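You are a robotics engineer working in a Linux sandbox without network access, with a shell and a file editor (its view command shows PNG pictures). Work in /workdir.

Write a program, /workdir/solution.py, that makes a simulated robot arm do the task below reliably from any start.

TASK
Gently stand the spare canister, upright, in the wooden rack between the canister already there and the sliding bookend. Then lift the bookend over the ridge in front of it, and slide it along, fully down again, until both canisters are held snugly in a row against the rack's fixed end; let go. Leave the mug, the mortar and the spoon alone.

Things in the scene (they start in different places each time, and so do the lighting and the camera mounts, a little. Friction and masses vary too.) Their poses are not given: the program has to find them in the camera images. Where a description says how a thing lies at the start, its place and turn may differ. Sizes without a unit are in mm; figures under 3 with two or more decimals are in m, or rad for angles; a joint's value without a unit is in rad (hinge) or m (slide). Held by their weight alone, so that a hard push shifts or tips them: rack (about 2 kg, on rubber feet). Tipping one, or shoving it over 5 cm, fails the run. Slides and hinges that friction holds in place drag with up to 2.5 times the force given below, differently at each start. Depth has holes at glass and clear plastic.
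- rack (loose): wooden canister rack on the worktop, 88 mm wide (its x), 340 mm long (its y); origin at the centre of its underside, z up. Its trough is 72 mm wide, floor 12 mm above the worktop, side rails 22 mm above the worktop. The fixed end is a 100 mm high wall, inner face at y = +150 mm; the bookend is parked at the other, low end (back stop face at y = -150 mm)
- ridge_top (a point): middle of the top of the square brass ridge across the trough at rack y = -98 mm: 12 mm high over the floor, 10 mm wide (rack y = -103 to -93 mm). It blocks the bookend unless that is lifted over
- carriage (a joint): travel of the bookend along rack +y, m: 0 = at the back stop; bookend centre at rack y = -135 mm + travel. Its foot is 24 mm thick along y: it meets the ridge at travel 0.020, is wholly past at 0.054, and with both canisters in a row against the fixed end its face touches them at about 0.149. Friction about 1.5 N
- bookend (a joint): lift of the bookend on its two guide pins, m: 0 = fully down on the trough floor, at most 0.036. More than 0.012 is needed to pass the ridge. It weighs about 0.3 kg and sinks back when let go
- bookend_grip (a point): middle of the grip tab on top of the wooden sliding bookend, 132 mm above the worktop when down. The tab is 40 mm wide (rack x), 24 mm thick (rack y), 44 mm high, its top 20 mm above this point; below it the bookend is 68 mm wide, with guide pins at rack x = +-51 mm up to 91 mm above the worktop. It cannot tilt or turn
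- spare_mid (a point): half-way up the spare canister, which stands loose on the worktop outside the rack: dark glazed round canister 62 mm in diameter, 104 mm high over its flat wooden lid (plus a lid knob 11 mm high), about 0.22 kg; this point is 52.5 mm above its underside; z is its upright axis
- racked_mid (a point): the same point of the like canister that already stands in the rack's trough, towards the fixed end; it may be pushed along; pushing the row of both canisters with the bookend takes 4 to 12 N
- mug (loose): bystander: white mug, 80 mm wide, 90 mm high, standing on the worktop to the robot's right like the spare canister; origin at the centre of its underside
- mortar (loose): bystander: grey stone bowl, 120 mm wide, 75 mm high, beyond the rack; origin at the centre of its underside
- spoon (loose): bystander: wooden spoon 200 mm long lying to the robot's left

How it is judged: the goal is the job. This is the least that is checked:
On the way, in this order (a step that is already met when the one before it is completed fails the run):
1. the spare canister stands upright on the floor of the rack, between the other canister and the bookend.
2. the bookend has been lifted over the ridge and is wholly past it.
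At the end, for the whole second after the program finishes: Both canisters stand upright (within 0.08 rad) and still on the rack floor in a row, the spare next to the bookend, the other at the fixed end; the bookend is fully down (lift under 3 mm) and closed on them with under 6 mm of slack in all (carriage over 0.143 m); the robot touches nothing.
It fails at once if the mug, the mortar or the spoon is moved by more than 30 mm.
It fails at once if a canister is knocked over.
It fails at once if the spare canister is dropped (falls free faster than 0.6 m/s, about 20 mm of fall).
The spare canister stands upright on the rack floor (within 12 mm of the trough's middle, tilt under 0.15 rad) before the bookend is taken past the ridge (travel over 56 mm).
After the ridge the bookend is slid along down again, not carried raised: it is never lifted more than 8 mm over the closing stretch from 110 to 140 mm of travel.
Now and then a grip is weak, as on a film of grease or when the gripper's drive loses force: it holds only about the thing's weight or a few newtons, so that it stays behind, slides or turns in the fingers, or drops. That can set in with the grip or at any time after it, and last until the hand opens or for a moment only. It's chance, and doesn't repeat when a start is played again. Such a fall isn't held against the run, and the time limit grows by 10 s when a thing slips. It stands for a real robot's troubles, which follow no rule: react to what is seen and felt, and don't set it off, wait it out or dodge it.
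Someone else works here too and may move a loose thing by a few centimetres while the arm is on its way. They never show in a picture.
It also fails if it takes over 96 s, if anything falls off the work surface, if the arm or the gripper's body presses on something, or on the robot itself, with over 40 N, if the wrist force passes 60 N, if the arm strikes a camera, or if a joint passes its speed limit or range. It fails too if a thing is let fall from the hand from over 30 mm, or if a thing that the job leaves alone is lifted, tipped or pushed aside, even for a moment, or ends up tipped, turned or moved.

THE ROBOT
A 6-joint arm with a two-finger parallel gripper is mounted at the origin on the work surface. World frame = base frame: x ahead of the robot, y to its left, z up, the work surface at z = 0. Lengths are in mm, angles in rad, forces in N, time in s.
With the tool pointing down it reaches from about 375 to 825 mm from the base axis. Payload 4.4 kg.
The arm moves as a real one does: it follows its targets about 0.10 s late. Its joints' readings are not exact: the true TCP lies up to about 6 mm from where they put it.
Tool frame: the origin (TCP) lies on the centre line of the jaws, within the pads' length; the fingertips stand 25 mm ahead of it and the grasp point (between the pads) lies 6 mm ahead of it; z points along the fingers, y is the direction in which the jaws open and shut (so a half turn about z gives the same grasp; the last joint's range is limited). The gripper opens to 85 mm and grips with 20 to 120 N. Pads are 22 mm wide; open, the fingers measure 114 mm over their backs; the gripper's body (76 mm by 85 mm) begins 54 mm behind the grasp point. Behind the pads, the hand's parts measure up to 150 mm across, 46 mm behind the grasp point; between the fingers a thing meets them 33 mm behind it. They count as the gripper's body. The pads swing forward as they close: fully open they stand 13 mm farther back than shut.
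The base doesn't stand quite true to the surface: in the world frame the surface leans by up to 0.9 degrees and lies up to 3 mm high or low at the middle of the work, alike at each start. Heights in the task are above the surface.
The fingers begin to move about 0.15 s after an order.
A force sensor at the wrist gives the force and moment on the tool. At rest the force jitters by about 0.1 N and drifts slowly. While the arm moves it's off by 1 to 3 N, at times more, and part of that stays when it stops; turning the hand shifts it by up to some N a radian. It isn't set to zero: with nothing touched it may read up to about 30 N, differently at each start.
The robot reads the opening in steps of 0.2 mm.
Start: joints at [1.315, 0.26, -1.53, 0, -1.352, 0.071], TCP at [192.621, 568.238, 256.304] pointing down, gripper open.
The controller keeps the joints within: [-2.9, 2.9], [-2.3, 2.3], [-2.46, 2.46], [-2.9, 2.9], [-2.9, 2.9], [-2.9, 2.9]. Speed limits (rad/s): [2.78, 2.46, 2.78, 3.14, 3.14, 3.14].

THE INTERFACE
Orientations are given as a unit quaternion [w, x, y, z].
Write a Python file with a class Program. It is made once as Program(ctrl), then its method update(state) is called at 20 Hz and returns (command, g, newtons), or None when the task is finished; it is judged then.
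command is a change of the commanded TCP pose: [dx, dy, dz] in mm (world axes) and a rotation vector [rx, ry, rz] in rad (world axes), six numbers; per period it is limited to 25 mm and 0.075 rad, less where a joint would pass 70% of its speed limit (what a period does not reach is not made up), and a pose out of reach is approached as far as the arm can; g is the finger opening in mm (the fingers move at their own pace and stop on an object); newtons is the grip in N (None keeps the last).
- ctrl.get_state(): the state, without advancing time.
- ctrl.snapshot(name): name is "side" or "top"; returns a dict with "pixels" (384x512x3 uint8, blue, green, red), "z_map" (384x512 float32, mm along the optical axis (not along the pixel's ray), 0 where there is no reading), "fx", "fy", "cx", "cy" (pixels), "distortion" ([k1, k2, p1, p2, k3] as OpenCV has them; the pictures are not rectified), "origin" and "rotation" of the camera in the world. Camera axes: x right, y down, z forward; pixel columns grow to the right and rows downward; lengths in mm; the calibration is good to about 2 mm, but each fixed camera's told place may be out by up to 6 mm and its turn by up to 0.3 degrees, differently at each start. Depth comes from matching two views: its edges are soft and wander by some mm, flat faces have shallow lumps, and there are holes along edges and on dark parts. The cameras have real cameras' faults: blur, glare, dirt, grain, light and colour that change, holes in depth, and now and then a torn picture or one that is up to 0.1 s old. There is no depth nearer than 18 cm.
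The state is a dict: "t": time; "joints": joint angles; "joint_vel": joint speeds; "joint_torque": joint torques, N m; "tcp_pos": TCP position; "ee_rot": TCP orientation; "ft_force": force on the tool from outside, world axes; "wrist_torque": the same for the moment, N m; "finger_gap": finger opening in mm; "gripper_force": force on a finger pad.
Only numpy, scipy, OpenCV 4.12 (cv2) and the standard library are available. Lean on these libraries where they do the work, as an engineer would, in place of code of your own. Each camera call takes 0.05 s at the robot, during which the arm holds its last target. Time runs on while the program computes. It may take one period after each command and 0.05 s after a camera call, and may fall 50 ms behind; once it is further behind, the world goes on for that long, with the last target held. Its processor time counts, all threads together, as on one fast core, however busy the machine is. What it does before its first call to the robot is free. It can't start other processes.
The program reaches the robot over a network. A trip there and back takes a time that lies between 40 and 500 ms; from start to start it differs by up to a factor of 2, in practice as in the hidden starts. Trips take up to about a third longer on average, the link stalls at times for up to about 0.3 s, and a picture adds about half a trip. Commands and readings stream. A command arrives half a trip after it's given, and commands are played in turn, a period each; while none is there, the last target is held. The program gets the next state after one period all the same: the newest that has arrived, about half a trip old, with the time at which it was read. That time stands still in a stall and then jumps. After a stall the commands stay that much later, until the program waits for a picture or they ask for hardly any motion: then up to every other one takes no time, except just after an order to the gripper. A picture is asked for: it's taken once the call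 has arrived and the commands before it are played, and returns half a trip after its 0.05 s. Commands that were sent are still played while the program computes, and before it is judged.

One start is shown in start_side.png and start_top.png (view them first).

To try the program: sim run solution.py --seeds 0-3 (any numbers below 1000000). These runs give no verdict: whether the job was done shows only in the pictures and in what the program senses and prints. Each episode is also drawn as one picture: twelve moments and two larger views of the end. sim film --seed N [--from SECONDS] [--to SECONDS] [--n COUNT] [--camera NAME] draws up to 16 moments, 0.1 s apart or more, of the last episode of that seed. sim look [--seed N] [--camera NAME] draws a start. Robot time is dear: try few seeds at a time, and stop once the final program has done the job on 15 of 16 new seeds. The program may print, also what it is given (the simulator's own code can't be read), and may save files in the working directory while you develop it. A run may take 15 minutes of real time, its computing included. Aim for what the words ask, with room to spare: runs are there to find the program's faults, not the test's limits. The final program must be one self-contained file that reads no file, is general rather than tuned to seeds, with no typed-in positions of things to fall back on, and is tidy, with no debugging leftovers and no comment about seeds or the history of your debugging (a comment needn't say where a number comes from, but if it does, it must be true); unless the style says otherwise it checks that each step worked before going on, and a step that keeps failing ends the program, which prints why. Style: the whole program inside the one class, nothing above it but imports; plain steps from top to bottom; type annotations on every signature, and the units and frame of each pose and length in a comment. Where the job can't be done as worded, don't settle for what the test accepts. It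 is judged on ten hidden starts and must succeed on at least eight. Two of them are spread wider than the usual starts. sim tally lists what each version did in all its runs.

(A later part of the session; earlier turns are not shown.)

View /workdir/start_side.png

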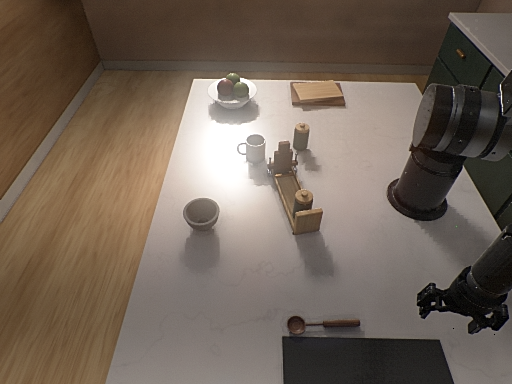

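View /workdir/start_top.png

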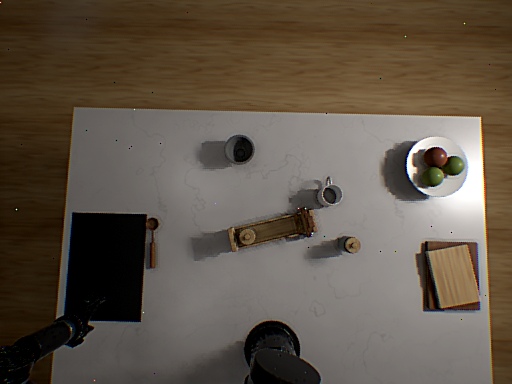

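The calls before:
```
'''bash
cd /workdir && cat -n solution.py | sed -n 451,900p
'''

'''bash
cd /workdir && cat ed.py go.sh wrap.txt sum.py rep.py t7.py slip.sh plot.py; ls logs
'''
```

```text
   451	    def _command(self, position: np.ndarray, yaw: float) -> tuple:
   452	        """One period's order, which takes the target to `position` (mm, bench) and `yaw` (rad)."""
   453	        attitude = self.level * Rotation.from_euler("xz", [np.pi, yaw + np.pi / 2])
   454	        shift = self.level.apply(position - self.target)
   455	        turn = (attitude * self.attitude.inv()).as_rotvec()
   456	        self.target, self.yaw, self.attitude = position, yaw, attitude
   457	        return np.r_[shift, turn], self.opening, self.GRIP
   458	
   459	    def _nearest_yaw(self, yaw: float, position: np.ndarray) -> float:
   460	        """Of the yaws (rad) half turns apart, the nearest that the last joint allows at `position` (mm, bench)."""
   461	        options = yaw + np.pi * np.arange(-3, 4)
   462	        last_joint = self._heading(position) - options - np.pi / 2
   463	        options = options[np.abs(last_joint) < 2.1]
   464	        return float(options[np.abs(options - self.yaw).argmin()])
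   465	
   466	    def _at_rest(self, tolerance: float) -> bool:
   467	        """Whether the arm stands still at its commanded pose, within `tolerance` (mm)."""
   468	        attitude = Rotation.from_quat(self.state["ee_rot"], scalar_first=True)
   469	        return bool(np.linalg.norm(self._tcp() - self.target) < tolerance
   470	                    and (attitude * self.attitude.inv()).magnitude() < 0.02
   471	                    and np.abs(self.state["joint_vel"]).max() < 0.03)
   472	
   473	    def _move(self, goal: np.ndarray, yaw: float | None = None, speed: float = 100.0, limit: float = np.inf,
   474	              settle: bool = True, steer: bool = False, swing: bool = False) -> Steps:
   475	        """Go to `goal` (mm, bench) and `yaw` (rad) at up to `speed` (mm/s); returns whether it got there.
   476	
   477	        It stops if the jaws give on a carried thing, and backs off if `limit` (N) resists it.
   478	        `settle` waits for the arm to come to rest, `steer` works against its straying from the
   479	        straight line, and `swing` takes an arc round the base instead of that line.
   480	        """
   481	        start, first_yaw = self.target, self.yaw
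   482	        last_yaw = first_yaw if yaw is None else self._nearest_yaw(yaw, goal)
   483	        bend = self._heading(goal) - self._heading(start) if swing else 0.0
   484	        unbent = Rotation.from_euler("z", -bend).apply(goal)
   485	        length = np.hypot(np.linalg.norm(unbent - start), bend * np.hypot(*goal[:2]))
   486	        duration = 1.5 * max(length / speed, abs(last_yaw - first_yaw) / 1.35, np.sqrt(length / 600))
   487	        periods = int(duration / self.PERIOD) + 1
   488	        direction = (goal - start) / max(length, 1e-6)
   489	        free, gap, trim = self._force(), self.state["finger_gap"], np.zeros(3)
   490	        for i in range(1, periods + (40 if settle else 1)):
   491	            share = min(i / periods, 1.0)
   492	            share = share * share * (3 - 2 * share)
   493	            if steer:
   494	                error = goal - self._tcp()
   495	                trim = np.clip(trim + 0.04 * (error - (error @ direction) * direction), -3.0, 3.0)
   496	            position = Rotation.from_euler("z", share * bend).apply(start + share * (unbent - start))
   497	            yield self._command(position + trim, first_yaw + share * (last_yaw - first_yaw))
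   498	            load = free - self._force()
   499	            if load @ direction > limit or np.linalg.norm(load) > limit + 12.0:
   500	                yield from self._move(self._tcp() - direction)
   501	                return False
   502	            if self.held and abs(self.state["finger_gap"] - gap) > 2.0:
   503	                return False
   504	            if i > periods + 3 and self._at_rest(1.0 + 0.25 * (i - periods)):
   505	                break
   506	        return True
   507	
   508	    def _fly(self, goal: np.ndarray, yaw: float) -> Steps:
   509	        """Take the empty hand over everything to `goal` (mm, bench) and `yaw` (rad)."""
   510	        if np.linalg.norm((goal - self.target)[:2]) > 40.0:
   511	            yield from self._move(self._at_height(max(self.target[2], self.SAFE_Z)), speed=200.0, settle=False)
   512	            above = np.r_[goal[:2], max(goal[2], self.SAFE_Z)]
   513	            if not (yield from self._move(above, yaw, speed=420.0, limit=15.0, settle=False, swing=True)):
   514	                raise RuntimeError("the arm met something in free space")
   515	        yield from self._move(goal, yaw, speed=150.0)
   516	
   517	    def _feel(self, direction: np.ndarray, distance: float, limit: float) -> Steps:
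   518	        """Creep along `direction` (bench axes), at most `distance` (mm); returns whether `limit` (N) resisted."""
   519	        start, free = self.target, self._force()
   520	        step = 0.14  # mm a period: slow, because the readings come late and contact is stiff
   521	        for _ in range(int((distance + 6.0) / step)):
   522	            yield self._command(self.target + step * direction, self.yaw)
   523	            touched = bool((free - self._force()) @ direction > limit)
   524	            if touched or (self._tcp() - start) @ direction > distance or (self.held and not self._gripping()):
   525	                break
   526	        yield self._command(self.target - ((self.target - self._tcp()) @ direction) * direction, self.yaw)
   527	        return touched
   528	
   529	    def _lower(self, height: float) -> Steps:
   530	        """Lower what is held until it stands, at about TCP bench z `height` (mm); returns the z felt."""
   531	        near = self._at_height(min(self.target[2], height + 3.5))
   532	        if (yield from self._move(near, speed=20.0, limit=5.0)):
   533	            yield from self._feel(-self.UP, 9.0, 2.5)
   534	        return self._tcp()[2]
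   535	
   536	    def _set_jaws(self, opening: float) -> Steps:
   537	        """Order `opening` (mm) and wait until the fingers reach it or stop on something."""
   538	        self.opening, self.held = opening, 0.0
   539	        first = self.state["finger_gap"]
   540	        gaps = {}  # mm, by the time of the reading
   541	        for _ in range(50):
   542	            yield self._command(self.target, self.yaw)
   543	            gap = gaps[self.state["t"]] = self.state["finger_gap"]
   544	            recent = list(gaps.values())[-4:]
   545	            if abs(gap - opening) < 1.0 or (abs(gap - first) > 2.0 and np.ptp(recent) < 0.3):
   546	                break
   547	
   548	    def _grasp(self, width: float) -> Steps:
   549	        """Shut the jaws; returns whether they stopped on something `width` (mm) wide."""
   550	        self.tare = self._force()[2]
   551	        yield from self._set_jaws(0.0)
   552	        if abs(self.state["finger_gap"] - width) < 5.0:
   553	            self.held = width
   554	        return self._gripping()
   555	
   556	    # ------------------------------------------------------------------ cameras
   557	
   558	    def _shoot(self, name: str, count: int) -> dict:
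   559	        """`count` pictures merged and rectified, with the told pose (mm, world); depth in mm or NaN."""
   560	        shots = [self.ctrl.snapshot(name) for _ in range(count)]
   561	        self.state = self.ctrl.get_state()
   562	        shot = shots[0]
   563	        matrix = np.array([[shot["fx"], 0, shot["cx"]], [0, shot["fy"], shot["cy"]], [0, 0, 1]])
   564	        maps = cv2.initUndistortRectifyMap(matrix, shot["distortion"], None, matrix,
   565	                                           shot["z_map"].shape[::-1], cv2.CV_32FC1)
   566	        depths = np.array([s["z_map"] for s in shots])
   567	        with np.errstate(invalid="ignore"):
   568	            depth = depths.sum(axis=0) / (depths > 0).sum(axis=0, dtype=np.float32)
   569	        colours = np.array([s["pixels"] for s in shots], np.float32)
   570	        colour = np.median(colours, axis=0) if count > 2 else colours.mean(axis=0)
   571	        return {"matrix": matrix, "origin": np.array(shot["origin"]),
   572	                "axes": Rotation.from_quat(shot["rotation"], scalar_first=True).as_matrix(),
   573	                "colour": cv2.remap(colour, *maps, cv2.INTER_CUBIC),
   574	                "depth": cv2.remap(depth, *maps, cv2.INTER_NEAREST)}
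   575	
   576	    def _prepare(self, name: str, picture: dict) -> dict:
   577	        """A view: the picture with its camera's bench pose, corrected depth and colour gradients."""
   578	        camera = self.cameras[name]
   579	        smooth = cv2.GaussianBlur(picture["colour"], (0, 0), 0.7)
   580	        smooth /= cv2.blur(smooth, (25, 25)) + 20
   581	        grey = smooth.mean(axis=2, keepdims=True)
   582	        smooth = 0.58 * grey + 3.0 * (smooth - grey)  # hue counts more than brightness, as shadows lack it
   583	        return {**picture, **camera, "depth": picture["depth"] * camera["scale"],
   584	                "slopes": [cv2.Sobel(smooth, -1, dx, 1 - dx, ksize=1) for dx in (1, 0)]}
   585	
   586	    def _look(self, count: int, register: bool = False) -> dict:
   587	        """A fresh side view from `count` pictures; `register` first lines the camera up with the arm."""
   588	        view = self._prepare("side", self._shoot("side", count))
   589	        if register:
   590	            shift = -self._fit_wrist(view)  # mm, bench axes
   591	            view["origin"] = self.cameras["side"]["origin"] = view["origin"] + shift
   592	            self.spare, self.clutter, self.rack = self.spare + shift, self.clutter + shift, self.rack + shift
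   593	        return view
   594	
   595	    def _cloud(self, view: dict) -> np.ndarray:
   596	        """The view's depth as points (mm, in the frame of its pose) over the height map's area."""
   597	        rows, columns = np.nonzero(view["depth"] > 0)
   598	        rays = np.c_[columns, rows, np.ones(len(rows))] @ np.linalg.inv(view["matrix"]).T
   599	        points = (rays * view["depth"][rows, columns, None]) @ view["axes"].T + view["origin"]
   600	        far_corner = self.MAP_CORNER + self.CELL * np.array(self.MAP_SHAPE)
   601	        return points[((points[:, :2] > self.MAP_CORNER) & (points[:, :2] < far_corner)).all(axis=1)]
   602	
   603	    def _project(self, view: dict, points: np.ndarray) -> tuple[np.ndarray, np.ndarray]:
   604	        """Pixels and depths (mm) of `points` (mm, bench)."""
   605	        seen = ((points - view["origin"]) @ (view["axes"] @ view["matrix"].T)).astype(np.float32)
   606	        return seen[..., :2] / seen[..., 2:], seen[..., 2]
   607	
   608	    def _level_camera(self, name: str, picture: dict) -> np.ndarray:
   609	        """Set a camera's bench pose and depth scale by the worktop; returns the normal it saw (world)."""
   610	        points = self._cloud(picture) - self.MIDDLE
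   611	        points = points[(np.abs(points) < [250, 400, 35]).all(axis=1)]
   612	        design = np.c_[points[:, :2], np.ones(len(points))]
   613	        flat = np.ones(len(points), bool)
   614	        for _ in range(5):
   615	            plane = np.linalg.lstsq(design[flat], points[flat, 2], rcond=None)[0]
   616	            error = points[:, 2] - design @ plane
   617	            flat = np.abs(error) < 2.2 * error[flat].std()
   618	        normal = np.r_[-plane[:2], 1.0]
   619	        turn = Rotation.align_vectors([self.UP], [normal])[0]
   620	        origin = turn.apply(picture["origin"] - self.MIDDLE) + self.MIDDLE
   621	        self.cameras[name] = {"origin": origin, "axes": turn.as_matrix() @ picture["axes"],
   622	                              "scale": float(origin[2] / (origin[2] - plane[2]))}
   623	        return normal
   624	
   625	    # ------------------------------------------------------------------ finding things
   626	
   627	    def _survey(self) -> None:
   628	        """Level the cameras, then find the rack, the bookend, both canisters and the clutter."""
   629	        pictures = {name: self._shoot(name, 3) for name in ("top", "side")}
   630	        normal = np.mean([self._level_camera(name, picture) for name, picture in pictures.items()], axis=0)
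   631	        self.level = Rotation.align_vectors([normal], [self.UP])[0]
   632	        top, side = (self._prepare(name, picture) for name, picture in pictures.items())
   633	
   634	        points = self._cloud(top)
   635	        heights = np.full(self.MAP_SHAPE, np.nan, np.float32)
   636	        np.fmax.at(heights, self._cell(points), points[:, 2].clip(0, 170))
   637	        self.travel, self.row = self.ON_RIDGE[0] / 2, [self.WALL - 1.5 * self.RADIUS]  # for the search
   638	        self.rack, self.spare = self._find_rack(heights), self._find_spare(heights)
   639	        self._note_clutter(top)
   640	
   641	        rough = self.spare
   642	        self._fit_rack(side, 24.0)
   643	        self._fit_bookend(side, along=16.0)
   644	        self._fit_racked(side)
   645	        self.spare = self._fit_canister(side, rough, 24.0)
   646	        self.clutter = self.clutter + (self.spare - rough)
   647	        self.beside = self.spare[:2]
   648	
   649	    def _note_clutter(self, view: dict) -> None:
   650	        """Add what a view shows on the worktop, other than the rack, the spare and the hand over it."""
   651	        depth = np.nan_to_num(view["depth"])
   652	        smeared = cv2.morphologyEx(depth, cv2.MORPH_GRADIENT, np.ones((3, 3), np.uint8)) > 60.0
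   653	        points = self._cloud({**view, "depth": np.where(smeared, 0.0, depth)})
   654	        points = points[(points[:, 2] > 11.0) & (points[:, 2] < 125.0)]
   655	        on_rack = (np.abs(self._to_rack(points)[:, :2]) < [70.0, 185.0]).all(axis=1)
   656	        on_spare = np.linalg.norm((points - self.spare)[:, :2], axis=1) < self.RADIUS + 22.0
   657	        points = points[~on_rack & ~on_spare]
   658	        neighbours = spatial.KDTree(points).query_ball_point(points, 10.0, return_length=True)
   659	        self.clutter = np.vstack([self.clutter, points[neighbours > 4]])
   660	
   661	    def _match(self, heights: np.ndarray, template: np.ndarray, mask: np.ndarray) -> tuple[float, np.ndarray]:
   662	        """The least relative error of a centred height template (mm) on the map, and where (mm, bench xy)."""
   663	        known, values = np.isfinite(heights).astype(np.float32), np.nan_to_num(heights)
   664	        mask, template = mask.astype(np.float32), template.astype(np.float32)
   665	        seen, cross, own, count = (cv2.filter2D(image, -1, kernel, borderType=cv2.BORDER_CONSTANT)
   666	                                   for image, kernel in ((values ** 2, mask), (values, mask * template),
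   667	                                                         (known, mask * template ** 2), (known, mask)))
   668	        error = np.where(count > 0.4 * mask.sum(), (seen - 2 * cross + own + 1e4) / (own + 1e4), np.inf)
   669	        best = np.unravel_index(error.argmin(), error.shape)
   670	        return float(np.sqrt(error[best])), self.MAP_CORNER + self.CELL * np.array(best)
   671	
   672	    def _find_rack(self, heights: np.ndarray) -> np.ndarray:
   673	        """The rack's rough pose (mm, mm, rad, bench) from the height map (mm)."""
   674	        offsets = self.CELL * (np.indices((95, 95)) - 47)
   675	        results = []
   676	        for yaw in np.radians(np.arange(-180, 180, 5)):
   677	            x = offsets[0] * np.cos(yaw) + offsets[1] * np.sin(yaw)
   678	            y = offsets[1] * np.cos(yaw) - offsets[0] * np.sin(yaw)
   679	            template = np.zeros_like(x)
   680	            for x0, x1, y0, y1, _, z1 in self._rack_boxes():
   681	                template[(x > x0) & (x < x1) & (y > y0) & (y < y1) & (template < z1)] = z1
   682	            template = cv2.GaussianBlur(template, (0, 0), 1.0)
   683	            error, place = self._match(heights, template, (np.abs(x) < 62) & (np.abs(y) < 182))
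   684	            results.append((error, *place, yaw))
   685	        error, *pose = min(results)
   686	        if error > 0.7:
   687	            raise RuntimeError("the rack is not to be seen")
   688	        return np.array(pose)
   689	
   690	    def _find_spare(self, heights: np.ndarray) -> np.ndarray:
   691	        """The rough place (mm, bench) of the canister on the worktop, from the height map (mm)."""
   692	        cells = self._map_points()
   693	        in_rack = (np.abs(self._to_rack(cells)[..., :2]) < [50, 175]).all(axis=2)
   694	        radius = np.hypot(*self.CELL * (np.indices((27, 27)) - 13))
   695	        error, place = self._match(np.where(in_rack, 0, heights), np.where(radius < self.RADIUS, self.LID, 0),
   696	                                   (radius < 26) | ((radius > 38) & (radius < 50)))
   697	        if error > 0.45:
   698	            raise RuntimeError("the spare canister is not to be seen")
   699	        return np.r_[place, 0.0]
   700	
   701	    def _rack_boxes(self) -> np.ndarray:
   702	        """The rack and its load as boxes, rows of (x0, x1, y0, y1, z0, z1) (mm, rack frame)."""
   703	        y, z = self.PARKED + self.travel, self.lift
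   704	        frame = [[-44, 44, -168, 168, 0, 12], [-44, -36, -150, 150, 12, 22], [36, 44, -150, 150, 12, 22],
   705	                 [-44, 44, 150, 168, 0, 100], [-44, 44, -168, -150, 0, 32]]
   706	        bookend = [[-34, 34, y - 11, y + 11, z + 12, z + 108], [-20, 20, y - 11, y + 11, z + 108, z + 151],
   707	                   [-58, 58, y - 10, y + 10, z + 40, z + 55]]
   708	        canisters = [[-a, a, centre - b, centre + b, 12, 116] for centre in self.row for a, b in ((29, 16), (16, 29))]
   709	        return np.array(frame + bookend + canisters, float)
   710	
   711	    def _unhidden(self, view: dict, points: np.ndarray, boxes: np.ndarray) -> np.ndarray:
   712	        """Which of `points` the `boxes` (both mm, rack frame) leave in sight of the camera."""
   713	        rays = (self._to_rack(view["origin"]) - points)[:, None]
   714	        low, high = (boxes[:, 0::2] + 0.5 - points[:, None]) / rays, (boxes[:, 1::2] - 0.5 - points[:, None]) / rays
   715	        enter, leave = np.minimum(low, high).max(axis=2), np.maximum(low, high).min(axis=2)
   716	        return ~((enter < leave) & (leave > 0)).any(axis=1)
   717	
   718	    def _rack_model(self, view: dict, lines: list, faces: list) -> tuple[np.ndarray, np.ndarray, np.ndarray]:
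   719	        """A model (see _fit) of the visible parts of edge `lines` and `faces` points (mm, rack frame)."""
   720	        edges, directions = [], []
   721	        for a, b in np.array(lines, float):
   722	            length = np.linalg.norm(b - a)
   723	            count = int(length / 4)
   724	            edges += [a + (i + 0.5) / count * (b - a) for i in range(count)]
   725	            directions += [(b - a) / length] * count
   726	        edges, directions, faces = np.array(edges), np.array(directions), np.array(faces, float)
   727	        shown, facing = (self._unhidden(view, points, self._rack_boxes()) for points in (edges, faces))
   728	        return self._from_rack(edges[shown]), directions[shown] @ self._rack_axes(), self._from_rack(faces[facing])
   729	
   730	    def _ring(self, view: dict, centre: np.ndarray, radius: float, angles: Any, heights: Any) -> np.ndarray:
   731	        """Points (mm, bench) on an upright cylinder round `centre`; angle 0 (rad) faces the camera."""
   732	        angles, heights = np.meshgrid(self._heading(view["origin"] - centre) + np.asarray(angles), heights)
   733	        return centre + np.stack([radius * np.cos(angles), radius * np.sin(angles), heights], axis=-1).reshape(-1, 3)
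   734	
   735	    def _fit_wrist(self, view: dict) -> np.ndarray:
   736	        """How far (mm, bench axes, level) from the measured TCP the camera sees the tool's axis."""
   737	        tcp = self._tcp()
   738	        edges, faces = [], []
   739	        for radius, heights in ((36.0, np.arange(110, 145, 3)), (29.5, np.arange(172, 208, 3))):  # mm: hand, wrist
   740	            edges.append(self._ring(view, tcp, radius, (-1.54, 1.54), heights))
   741	            faces.append(self._ring(view, tcp, radius - 1.5, np.linspace(-0.6, 0.6, 5), heights[2::2]))
   742	        edges = np.vstack(edges)
   743	        model = edges, np.tile(self.UP, (len(edges), 1)), np.vstack(faces)
   744	        return self._fit(view, "wrist", model, (28.0, 28.0, 0.0), self._shifted)
   745	
   746	    def _canister_model(self, view: dict, guess: np.ndarray) -> tuple[np.ndarray, np.ndarray, np.ndarray]:
   747	        """A model (see _fit) of the visible parts of a canister placed at `guess` (mm, bench)."""
   748	        front = np.linspace(-1.3, 1.3, 20)
   749	        rims = np.vstack([self._ring(view, guess, 28.5, np.pi + 1.2 * front, self.LID),
   750	                          self._ring(view, guess, 29.0, front, self.LID - 8.0),
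   751	                          self._ring(view, guess, 28.0, front, 2.0)])
   752	        tangents = np.cross(self.UP, rims - guess) / 28.5
   753	        flanks = self._ring(view, guess, 29.5, (-1.54, 1.54), np.arange(10, 92, 5))
   754	        edges, directions = np.vstack([rims, flanks]), np.vstack([tangents, np.tile(self.UP, (len(flanks), 1))])
   755	        faces = np.vstack([self._ring(view, guess, 17.0, np.arange(12) * np.pi / 6, self.LID),
   756	                           self._ring(view, guess, 28.0, np.linspace(-0.6, 0.6, 5), np.arange(16, 92, 10))])
   757	        boxes = self._rack_boxes()
   758	        centre = self._to_rack(guess)
   759	        itself = (np.abs(boxes[:, 2:4].mean(axis=1) - centre[1]) < self.RADIUS) & (boxes[:, 5] == self.FLOOR + self.LID)
   760	        shown, facing = (self._unhidden(view, self._to_rack(points), boxes[~itself]) for points in (edges, faces))
   761	        return edges[shown], directions[shown], faces[facing]
   762	
   763	    def _fit_canister(self, view: dict, guess: np.ndarray, reach: float, up: float = 0.0) -> np.ndarray:
   764	        """A canister's place (mm, bench), within `reach` (mm) across and `up` (mm) above or below `guess`."""
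   765	        return guess + self._fit(view, "canister", self._canister_model(view, guess), (reach, reach, up), self._shifted)
   766	
   767	    def _locate_spare(self, view: dict, reach: float) -> None:
   768	        """Find the spare standing within `reach` (mm) of the hand: on the worktop, or in the free trough."""
   769	        guess = np.r_[self._tcp()[:2], self._ground(self._tcp())]
   770	
   771	        def place(points: np.ndarray, moves: np.ndarray) -> np.ndarray:
   772	            """`points` (mm, bench) after each of the level `moves` (mm); NaN where the spare cannot stand."""
   773	            x, y, _ = self._to_rack(guess + moves).T
   774	            in_trough = (np.abs(x) < 24.0) & (y > self.PARKED + 60.0) & (y < self.row[0] - 52.0)
   775	            off_rack = (np.abs(x) >= 60.0) | (np.abs(y) >= 190.0)
   776	            ground = np.select([in_trough, off_rack], [self.FLOOR, 0.0], np.nan)
   777	            return self._shifted(points, moves + np.outer(ground - guess[2], self.UP))
   778	
   779	        move = self._fit(view, "spare canister", self._canister_model(view, guess), (reach, reach, 0.0), place)
   780	        ground = self._ground(guess + move)
   781	        rough = np.r_[(guess + move)[:2], ground]
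   782	        self.spare = self._fit_canister(view, rough, 6.0, 12.0 if ground else 0.0)
   783	
   784	    def _fit_racked(self, view: dict) -> None:
   785	        """Measure where along the trough the canister that was there first stands."""
   786	        place = self._fit_canister(view, self._from_rack(np.array([0.0, self.row[0], self.FLOOR])), 40.0)
   787	        self.row = [self._to_rack(place)[1]]
   788	
   789	    def _fit_rack(self, view: dict, reach: float) -> None:
   790	        """Measure the rack's pose, within `reach` (mm) of the last."""
   791	        lines = [((-44, y, z), (44, y, z)) for y, z in ((168, 100), (150, 100), (168, 0), (-168, 32), (-150, 32))]
   792	        y, z = self.PARKED + self.travel, self.lift
   793	        for x in (-44, 44):
   794	            lines += [((x, -150, 22), (x, 150, 22)), ((x, -150, 2), (x, 150, 2)), ((x, 168, 2), (x, 168, 100)),
   795	                      ((x, 150, 22), (x, 150, 100)), ((x, 150, 100), (x, 168, 100))]
   796	        lines += [((x, y + dy, z + 60), (x, y + dy, z + 108)) for x in (-34, 34) for dy in (-11, 11)]
   797	        faces = [*itertools.product((-30, -10, 10, 30), (168,), range(20, 81, 12)),
   798	                 *itertools.product((-30, -10, 10, 30), (159,), (100,)),
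   799	                 *itertools.product((-20, 0, 20), range(-70, 50, 20), (12,))]
   800	        lever = 150.0  # mm: turns are searched as arcs of this radius
   801	        centre = np.r_[self.rack[:2], 0]
   802	
   803	        def place(points: np.ndarray, moves: np.ndarray) -> np.ndarray:
   804	            """`points` (mm, bench) after each of the rack's `moves` (mm: bench x, y and arc)."""
   805	            turns = Rotation.from_euler("z", moves[:, 2:] / lever).as_matrix()
   806	            return (points - centre) @ turns.transpose(0, 2, 1) + centre + moves[:, None] * [1, 1, 0]
   807	
   808	        move = self._fit(view, "rack", self._rack_model(view, lines, faces), (reach, reach, min(reach, 20.0)), place)
   809	        self.rack = self.rack + move / [1, 1, lever]
   810	
   811	    def _fit_bookend(self, view: dict, along: float = 0.0, up: float = 0.0) -> None:
   812	        """Measure the bookend's travel, within `along` (mm) of the last, and its lift, within `up` (mm)."""
   813	        lines = [((-18, y, 151), (18, y, 151)) for y in (-11, 11)]
   814	        for s in (-1, 1):
   815	            lines += [((34 * s, y, 60), (34 * s, y, 108)) for y in (-11, 11)]
   816	            lines += [((20 * s, y, 108), (20 * s, y, 151)) for y in (-11, 11)]
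   817	            lines += [((20 * s, -11, 151), (20 * s, 11, 151)), ((34 * s, -11, 108), (34 * s, 11, 108)),
   818	                      ((20 * s, -11, 108), (34 * s, -11, 108))]
   819	        faces = [*itertools.product((-22, -11, 0, 11, 22), (11,), range(45, 101, 11)),
   820	                 *itertools.product((-10, 0, 10), (11,), (125, 135))]
   821	        centre = np.array([0.0, self.PARKED + self.travel, self.lift])
   822	        model = self._rack_model(view, list(lines + centre), list(faces + centre))
   823	        move = self._fit(view, "bookend", model, (1.5, along, up), self._slid)
   824	        self.travel, self.lift = self.travel + move[1], self.lift + move[2]
   825	
   826	    def _shifted(self, points: np.ndarray, moves: np.ndarray) -> np.ndarray:
   827	        """`points` (mm, bench) after each of `moves` (mm, bench axes)."""
   828	        return points + moves[:, None]
   829	
   830	    def _slid(self, points: np.ndarray, moves: np.ndarray) -> np.ndarray:
   831	        """`points` (mm, bench) after each of `moves` (mm, rack axes)."""
   832	        return self._shifted(points, moves @ self._rack_axes())
   833	
   834	    def _fit(self, view: dict, name: str, model: tuple, reach: tuple,
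   835	             place: Callable[[np.ndarray, np.ndarray], np.ndarray]) -> np.ndarray:
   836	        """The move (mm), within `reach` (mm) on each axis, that best lays a model on a view.
   837	
   838	        A model is points on a thing's edges, the edges' directions and points on its faces (mm,
   839	        bench); place(points, moves) moves them. Edges score by the colour change across them, faces
   840	        by their agreement with the depth. The search runs on ever finer grids.
   841	        """
   842	        edges, directions, faces = model
   843	        tangents = self._project(view, edges + directions)[0] - self._project(view, edges)[0]
   844	        tangents /= np.linalg.norm(tangents, axis=1, keepdims=True)
   845	        best = np.zeros(3)
   846	        for step, span in ((4.0, np.inf), (1.5, 4.5), (0.5, 1.5)):
   847	            counts = (np.minimum(reach, span) // step).astype(int)
   848	            moves = best + step * np.array(list(itertools.product(*(range(-n, n + 1) for n in counts))))
   849	            pixels = self._project(view, place(edges, moves))[0]
   850	            right, down = (cv2.remap(slope, pixels, None, cv2.INTER_CUBIC) for slope in view["slopes"])
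   851	            across = right * tangents[:, 1:] - down * tangents[:, :1]
   852	            contrast = np.log1p(np.linalg.norm(across, axis=2) / 0.25).mean(axis=1)
   853	            pixels, expected = self._project(view, place(faces, moves))
   854	            error = cv2.remap(view["depth"], pixels, None, cv2.INTER_LINEAR) - expected
   855	            score = contrast + 0.7 * np.nan_to_num(1 / (1 + (error / 8.0) ** 2), nan=0.3).mean(axis=1)
   856	            best = moves[score.argmax()]
   857	        if score.max() < 0.75:
   858	            raise RuntimeError(f"the {name} is not to be seen where it should be")
   859	        return best
```

```text
s=open('solution.py').read()
def rep(a,b):
    global s
    assert s.count(a)==1,(s.count(a),a); s=s.replace(a,b)
def between(a,b,new):
    global s
    i=s.index(a);j=s.index(b,i);s=s[:i]+new+s[j:]
def save(): open('solution.py','w').write(s)
cat solution.py wrap.txt | sed 's/^        if score.max() < /        self.sc = score.max(), contrast[score.argmax()]\n&/' > dev.py; sim run dev.py --seeds $1


_P = Program
import pickle as _pk, inspect as _in
np.set_printoptions(precision=1, suppress=True, linewidth=200)
class _C:
    def __init__(s, c): s.c = c; s.shots = []
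    def get_state(s): return s.c.get_state()
    def snapshot(s, n):
        x = s.c.snapshot(n); s.shots.append((n, s.c.get_state()['t'], x)); return x
class Program(_P):
    def __init__(s, ctrl):
        s.L = []; s.V = []; s.E = []; s.target = np.zeros(3); s.yaw = 0
        super().__init__(_C(ctrl))
    def say(s, *a):
        m = '%.1f ' % s.state['t'] + ' '.join(str(np.round(x, 1)) if not isinstance(x, (str, bool, type(None))) else str(x) for x in a); s.E.append(m)
    def update(s, st):
        try: r = super().update(st)
        except Exception:
            import traceback; print(traceback.format_exc()); r = None
        s.L.append(np.r_[st['t'], s._tcp(), s.target, s.yaw, s.level.inv().apply(st['ft_force']), st['wrist_torque'], st['finger_gap'], st['gripper_force'], s.opening, st['joints']])
        if st['t'] > 93: print('dev cutoff'); r = None
        if r is not None and len(s.L) % 4 == 0: _pk.dump(dict(L=np.array(s.L), V=s.V[-12:], E=s.E), open('logs/live.pkl', 'wb'))
        if r is None:
            k = '%.0f' % (s.ctrl.shots[0][2]['origin'][0] * 100)
            _pk.dump(dict(L=np.array(s.L), V=s.V, E=s.E, state=st), open('logs/%s.pkl' % k, 'wb')); print('log', k)
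            _pk.dump([(n, t, {**x, 'z_map': (x['z_map'] * 8).clip(0, 65000).astype(np.uint16)}) for n, t, x in s.ctrl.shots[:56]], open('logs/%s.shots' % k, 'wb'))
            open('logs/%s.txt' % k, 'w').write('\n'.join(s.E) + '\n')
        return r
    def _fit(s, view, name, model, reach, place):
        r = super()._fit(view, name, model, reach, place)
        s.V.append((s.state['t'], cv2.imencode('.jpg', view['colour'].clip(0, 255).astype(np.uint8), [1, 97])[1], s._project(view, place(model[0], r[None])[0])[0])); s.sc = np.array(s.sc) * 10
        if name == 'wrist': s.say('wrist', r, s.sc)
        return r
    def _fit_canister(s, *a, **k):
        r = super()._fit_canister(*a, **k); d=s._tcp()-r; s.say('can', r, 'inrack', s._to_rack(r), 'tcp-can jaw/perp/z', np.array([d[0]*np.cos(s.yaw)+d[1]*np.sin(s.yaw),-d[0]*np.sin(s.yaw)+d[1]*np.cos(s.yaw),d[2]]), s.sc); return r
    def _fit_rack(s, *a, **k):
        r = super()._fit_rack(*a, **k); s.say('rack', s.rack * [1, 1, 57.3], s.sc); return r
    def _fit_bookend(s, *a, **k):
        r = super()._fit_bookend(*a, **k); s.say('bookend', s.travel, s.lift, 'tcp', s._to_rack(s._tcp()) + [0, 135, 0], s.sc); return r
    def _move(s, *a, **k):
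        f = s._force() if s.forces else 0; r = yield from super()._move(*a, **k); k.get('settle',True) and s.say('move', r, s.target, s.yaw * 57.3, 'err', s._tcp() - s.target, 'dF', s._force() - f, 'gap', s.state['finger_gap']); return r
    def _lower(s, *a, **k):
        f = s._force(); r = yield from super()._lower(*a, **k); s.say('lower', a[0], r, s.target, 'err', s._tcp() - s.target, 'dF', s._force() - f); return r
    def _set_jaws(s, *a, **k):
        f = s._force(); r = yield from super()._set_jaws(*a, **k); s.say('jaws', s.state['finger_gap'], s.state['gripper_force'], 'dF', s._force() - f); return r
import sys,glob,os,re,pickle,numpy as np
for f in sorted(glob.glob('logs/*.txt'),key=os.path.getmtime)[-int(sys.argv[1]):]:
    T=open(f).read().splitlines();L=pickle.load(open(f[:-3]+'pkl','rb'))['L'];F=L[:,8:11]-L[3,8:11];i=np.linalg.norm(F,axis=1).argmax()
    g=lambda k:[l for l in T if ' '+k+' ' in l]
    ir=lambda l:re.search(r'inrack (\[.*?\])',l)[1]
    tc=lambda l:re.search(r'perp/z (\[.*?\])',l)[1]
    c=g('can');print('==',f,'peak at %.1f'%L[i,0],F[i].round(),'rack',g('rack')[0][9:30],'->',g('rack')[-1][10:31])
    print('  held',[tc(l) for l in c if 80<float(tc(l)[1:-1].split()[2])<125])
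    print('  lower',[l.split()[2:4] for l in g('lower')],'placed',[ir(l) for l in c if 155<float(tc(l)[1:-1].split()[2])<175],'bookend',[tuple(l.split()[2:4]) for l in g('bookend')])
    print('  end',ir(c[-2]),ir(c[-1]),'minscore',min(float(re.findall(r'\[ ?([\d.]+) +[\d.]+ ?\]$',l)[0]) for l in T if re.findall(r'\[ ?([\d.]+) +[\d.]+ ?\]$',l)),g('False'))
import pickle,numpy as np,cv2,solution,sys
np.set_printoptions(precision=1,suppress=True,linewidth=200)
class C:
    def __init__(s,k):
        s.d=pickle.load(open('logs/%s.pkl'%k,'rb'));s.S=pickle.load(open('logs/%s.shots'%k,'rb'));s.i=-1
    def get_state(s): return s.d['state']
    def snapshot(s,n): s.i+=1;x=s.S[s.i][2];return {**x,'z_map':x['z_map'].astype(np.float32)/8}
from rep import *
c=C('48755');p=solution.Program(c)
om=p._match;res=[]
def m(h,t,k):
    r=om(h,t,k);res.append((round(r[0],2),r[1],len(res)*5-180));global H;H=h;return r
p._match=m
try:p._survey()
except Exception as e:print(e)
print(sorted(res[:72],key=lambda r:r[0])[:8],res[72:],p.rack)
h=cv2.applyColorMap(np.clip(np.nan_to_num(H)*1.5,0,255).astype(np.uint8),cv2.COLORMAP_TURBO);h[np.isnan(H)]=0
cv2.imwrite('pics/b.png',np.vstack([cv2.resize(h[::-1,::-1],(1024,608),interpolation=0),np.hstack([c.S[0][2]['pixels'],c.S[3][2]['pixels']])]))
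cat solution.py wrap.txt > dev.py; sed "s/COND/$2/;s/DUR/$3/" slip.txt >> dev.py; sim run dev.py --seeds $1 | grep -v "drawn\|1 run"
import pickle,sys,numpy as np,cv2
d=pickle.load(open('logs/%s.pkl'%sys.argv[1],'rb'));L=d['L']
t0,t1=(float(sys.argv[2]),float(sys.argv[3])) if len(sys.argv)>2 else (0,L[-1,0])
L=L[(L[:,0]>=t0)&(L[:,0]<=t1)];W=1800;rows=[]
for name,Y in(('tcp xy',L[:,1:3]-L[-1,1:3]),('z',L[:,[3,6]]),('F',L[:,8:11]-L[3,8:11]),('M',L[:,11:14]-L[3,11:14]),('gap,gf',L[:,14:16])):
    im=np.full((380 if name=='F' else 170,W,3),255,np.uint8);h=im.shape[0];lo,hi=Y.min(),Y.max()+1e-6
    for t in range(int(t0),int(t1)+1):
        x=int((t-t0)/(t1-t0)*W);cv2.line(im,(x,0),(x,h),(225,)*3);cv2.putText(im,str(t),(x,h-2),0,.35,0)
    if name=='F':
        for v in range(int(lo),int(hi)+1):y=int((hi-v)/(hi-lo)*(h-20)+5);cv2.line(im,(0,y),(W,y),(225,)*3)
    for k in range(Y.shape[1]):cv2.polylines(im,[np.c_[(L[:,0]-t0)/(t1-t0)*W,(hi-Y[:,k])/(hi-lo)*(h-20)+5].astype(np.int32)],False,[(0,0,255),(0,160,0),(255,0,0)][k])
    cv2.putText(im,'%s %.2f..%.2f'%(name,lo,hi),(5,15),0,.5,0);rows.append(im)
cv2.imwrite('pics/p.png',np.vstack(rows))
T=[]
for t,im,px in d['V']:
    if not t0<=t<=t1: continue
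    im=cv2.imdecode(im,1);c=px.mean(0)+[0,-8];k=3;M=np.array([[k,0,120-k*c[0]],[0,k,180-k*c[1]]]);o=cv2.warpAffine(im,M,(240,340),flags=cv2.INTER_CUBIC)
    for p in px@M[:,:2].T+M[:,2]:o[int(np.clip(p[1]+.5,0,339)),int(np.clip(p[0]+.5,0,239))]=(0,255,0)
    cv2.putText(o,'%.1f'%t,(3,15),0,.5,(0,0,255));T.append(o)
T=T[-40:];T+=[T[0]*0]*(-len(T)%8);cv2.imwrite('pics/v.png',np.vstack([np.hstack(T[i:i+8]) for i in range(0,len(T),8)]))
48069.pkl
48069.shots
48069.txt
48405.pkl
48405.txt
48514.pkl
48514.shots
48514.txt
48755.pkl
48755.shots
48755.txt
48978.pkl
48978.shots
48978.txt
49112.pkl
49112.shots
49112.txt
49152.pkl
49152.shots
49152.txt
49391.pkl
49391.shots
49391.txt
49446.pkl
49446.shots
49446.txt
49498.pkl
49498.shots
49498.txt
49553.pkl
49553.shots
49553.txt
50135.pkl
50135.shots
50135.txt
50357.pkl
50357.shots
50357.txt
50453.pkl
50453.shots
50453.txt
50857.pkl
50857.shots
50857.txt
51518.pkl
51518.shots
51518.txt
51596.pkl
51596.shots
51596.txt
51746.pkl
51746.shots
51746.txt
51840.pkl
51840.shots
51840.txt
52096.pkl
52096.shots
52096.txt
52110.pkl
52110.shots
52110.txt
live.pkl
```

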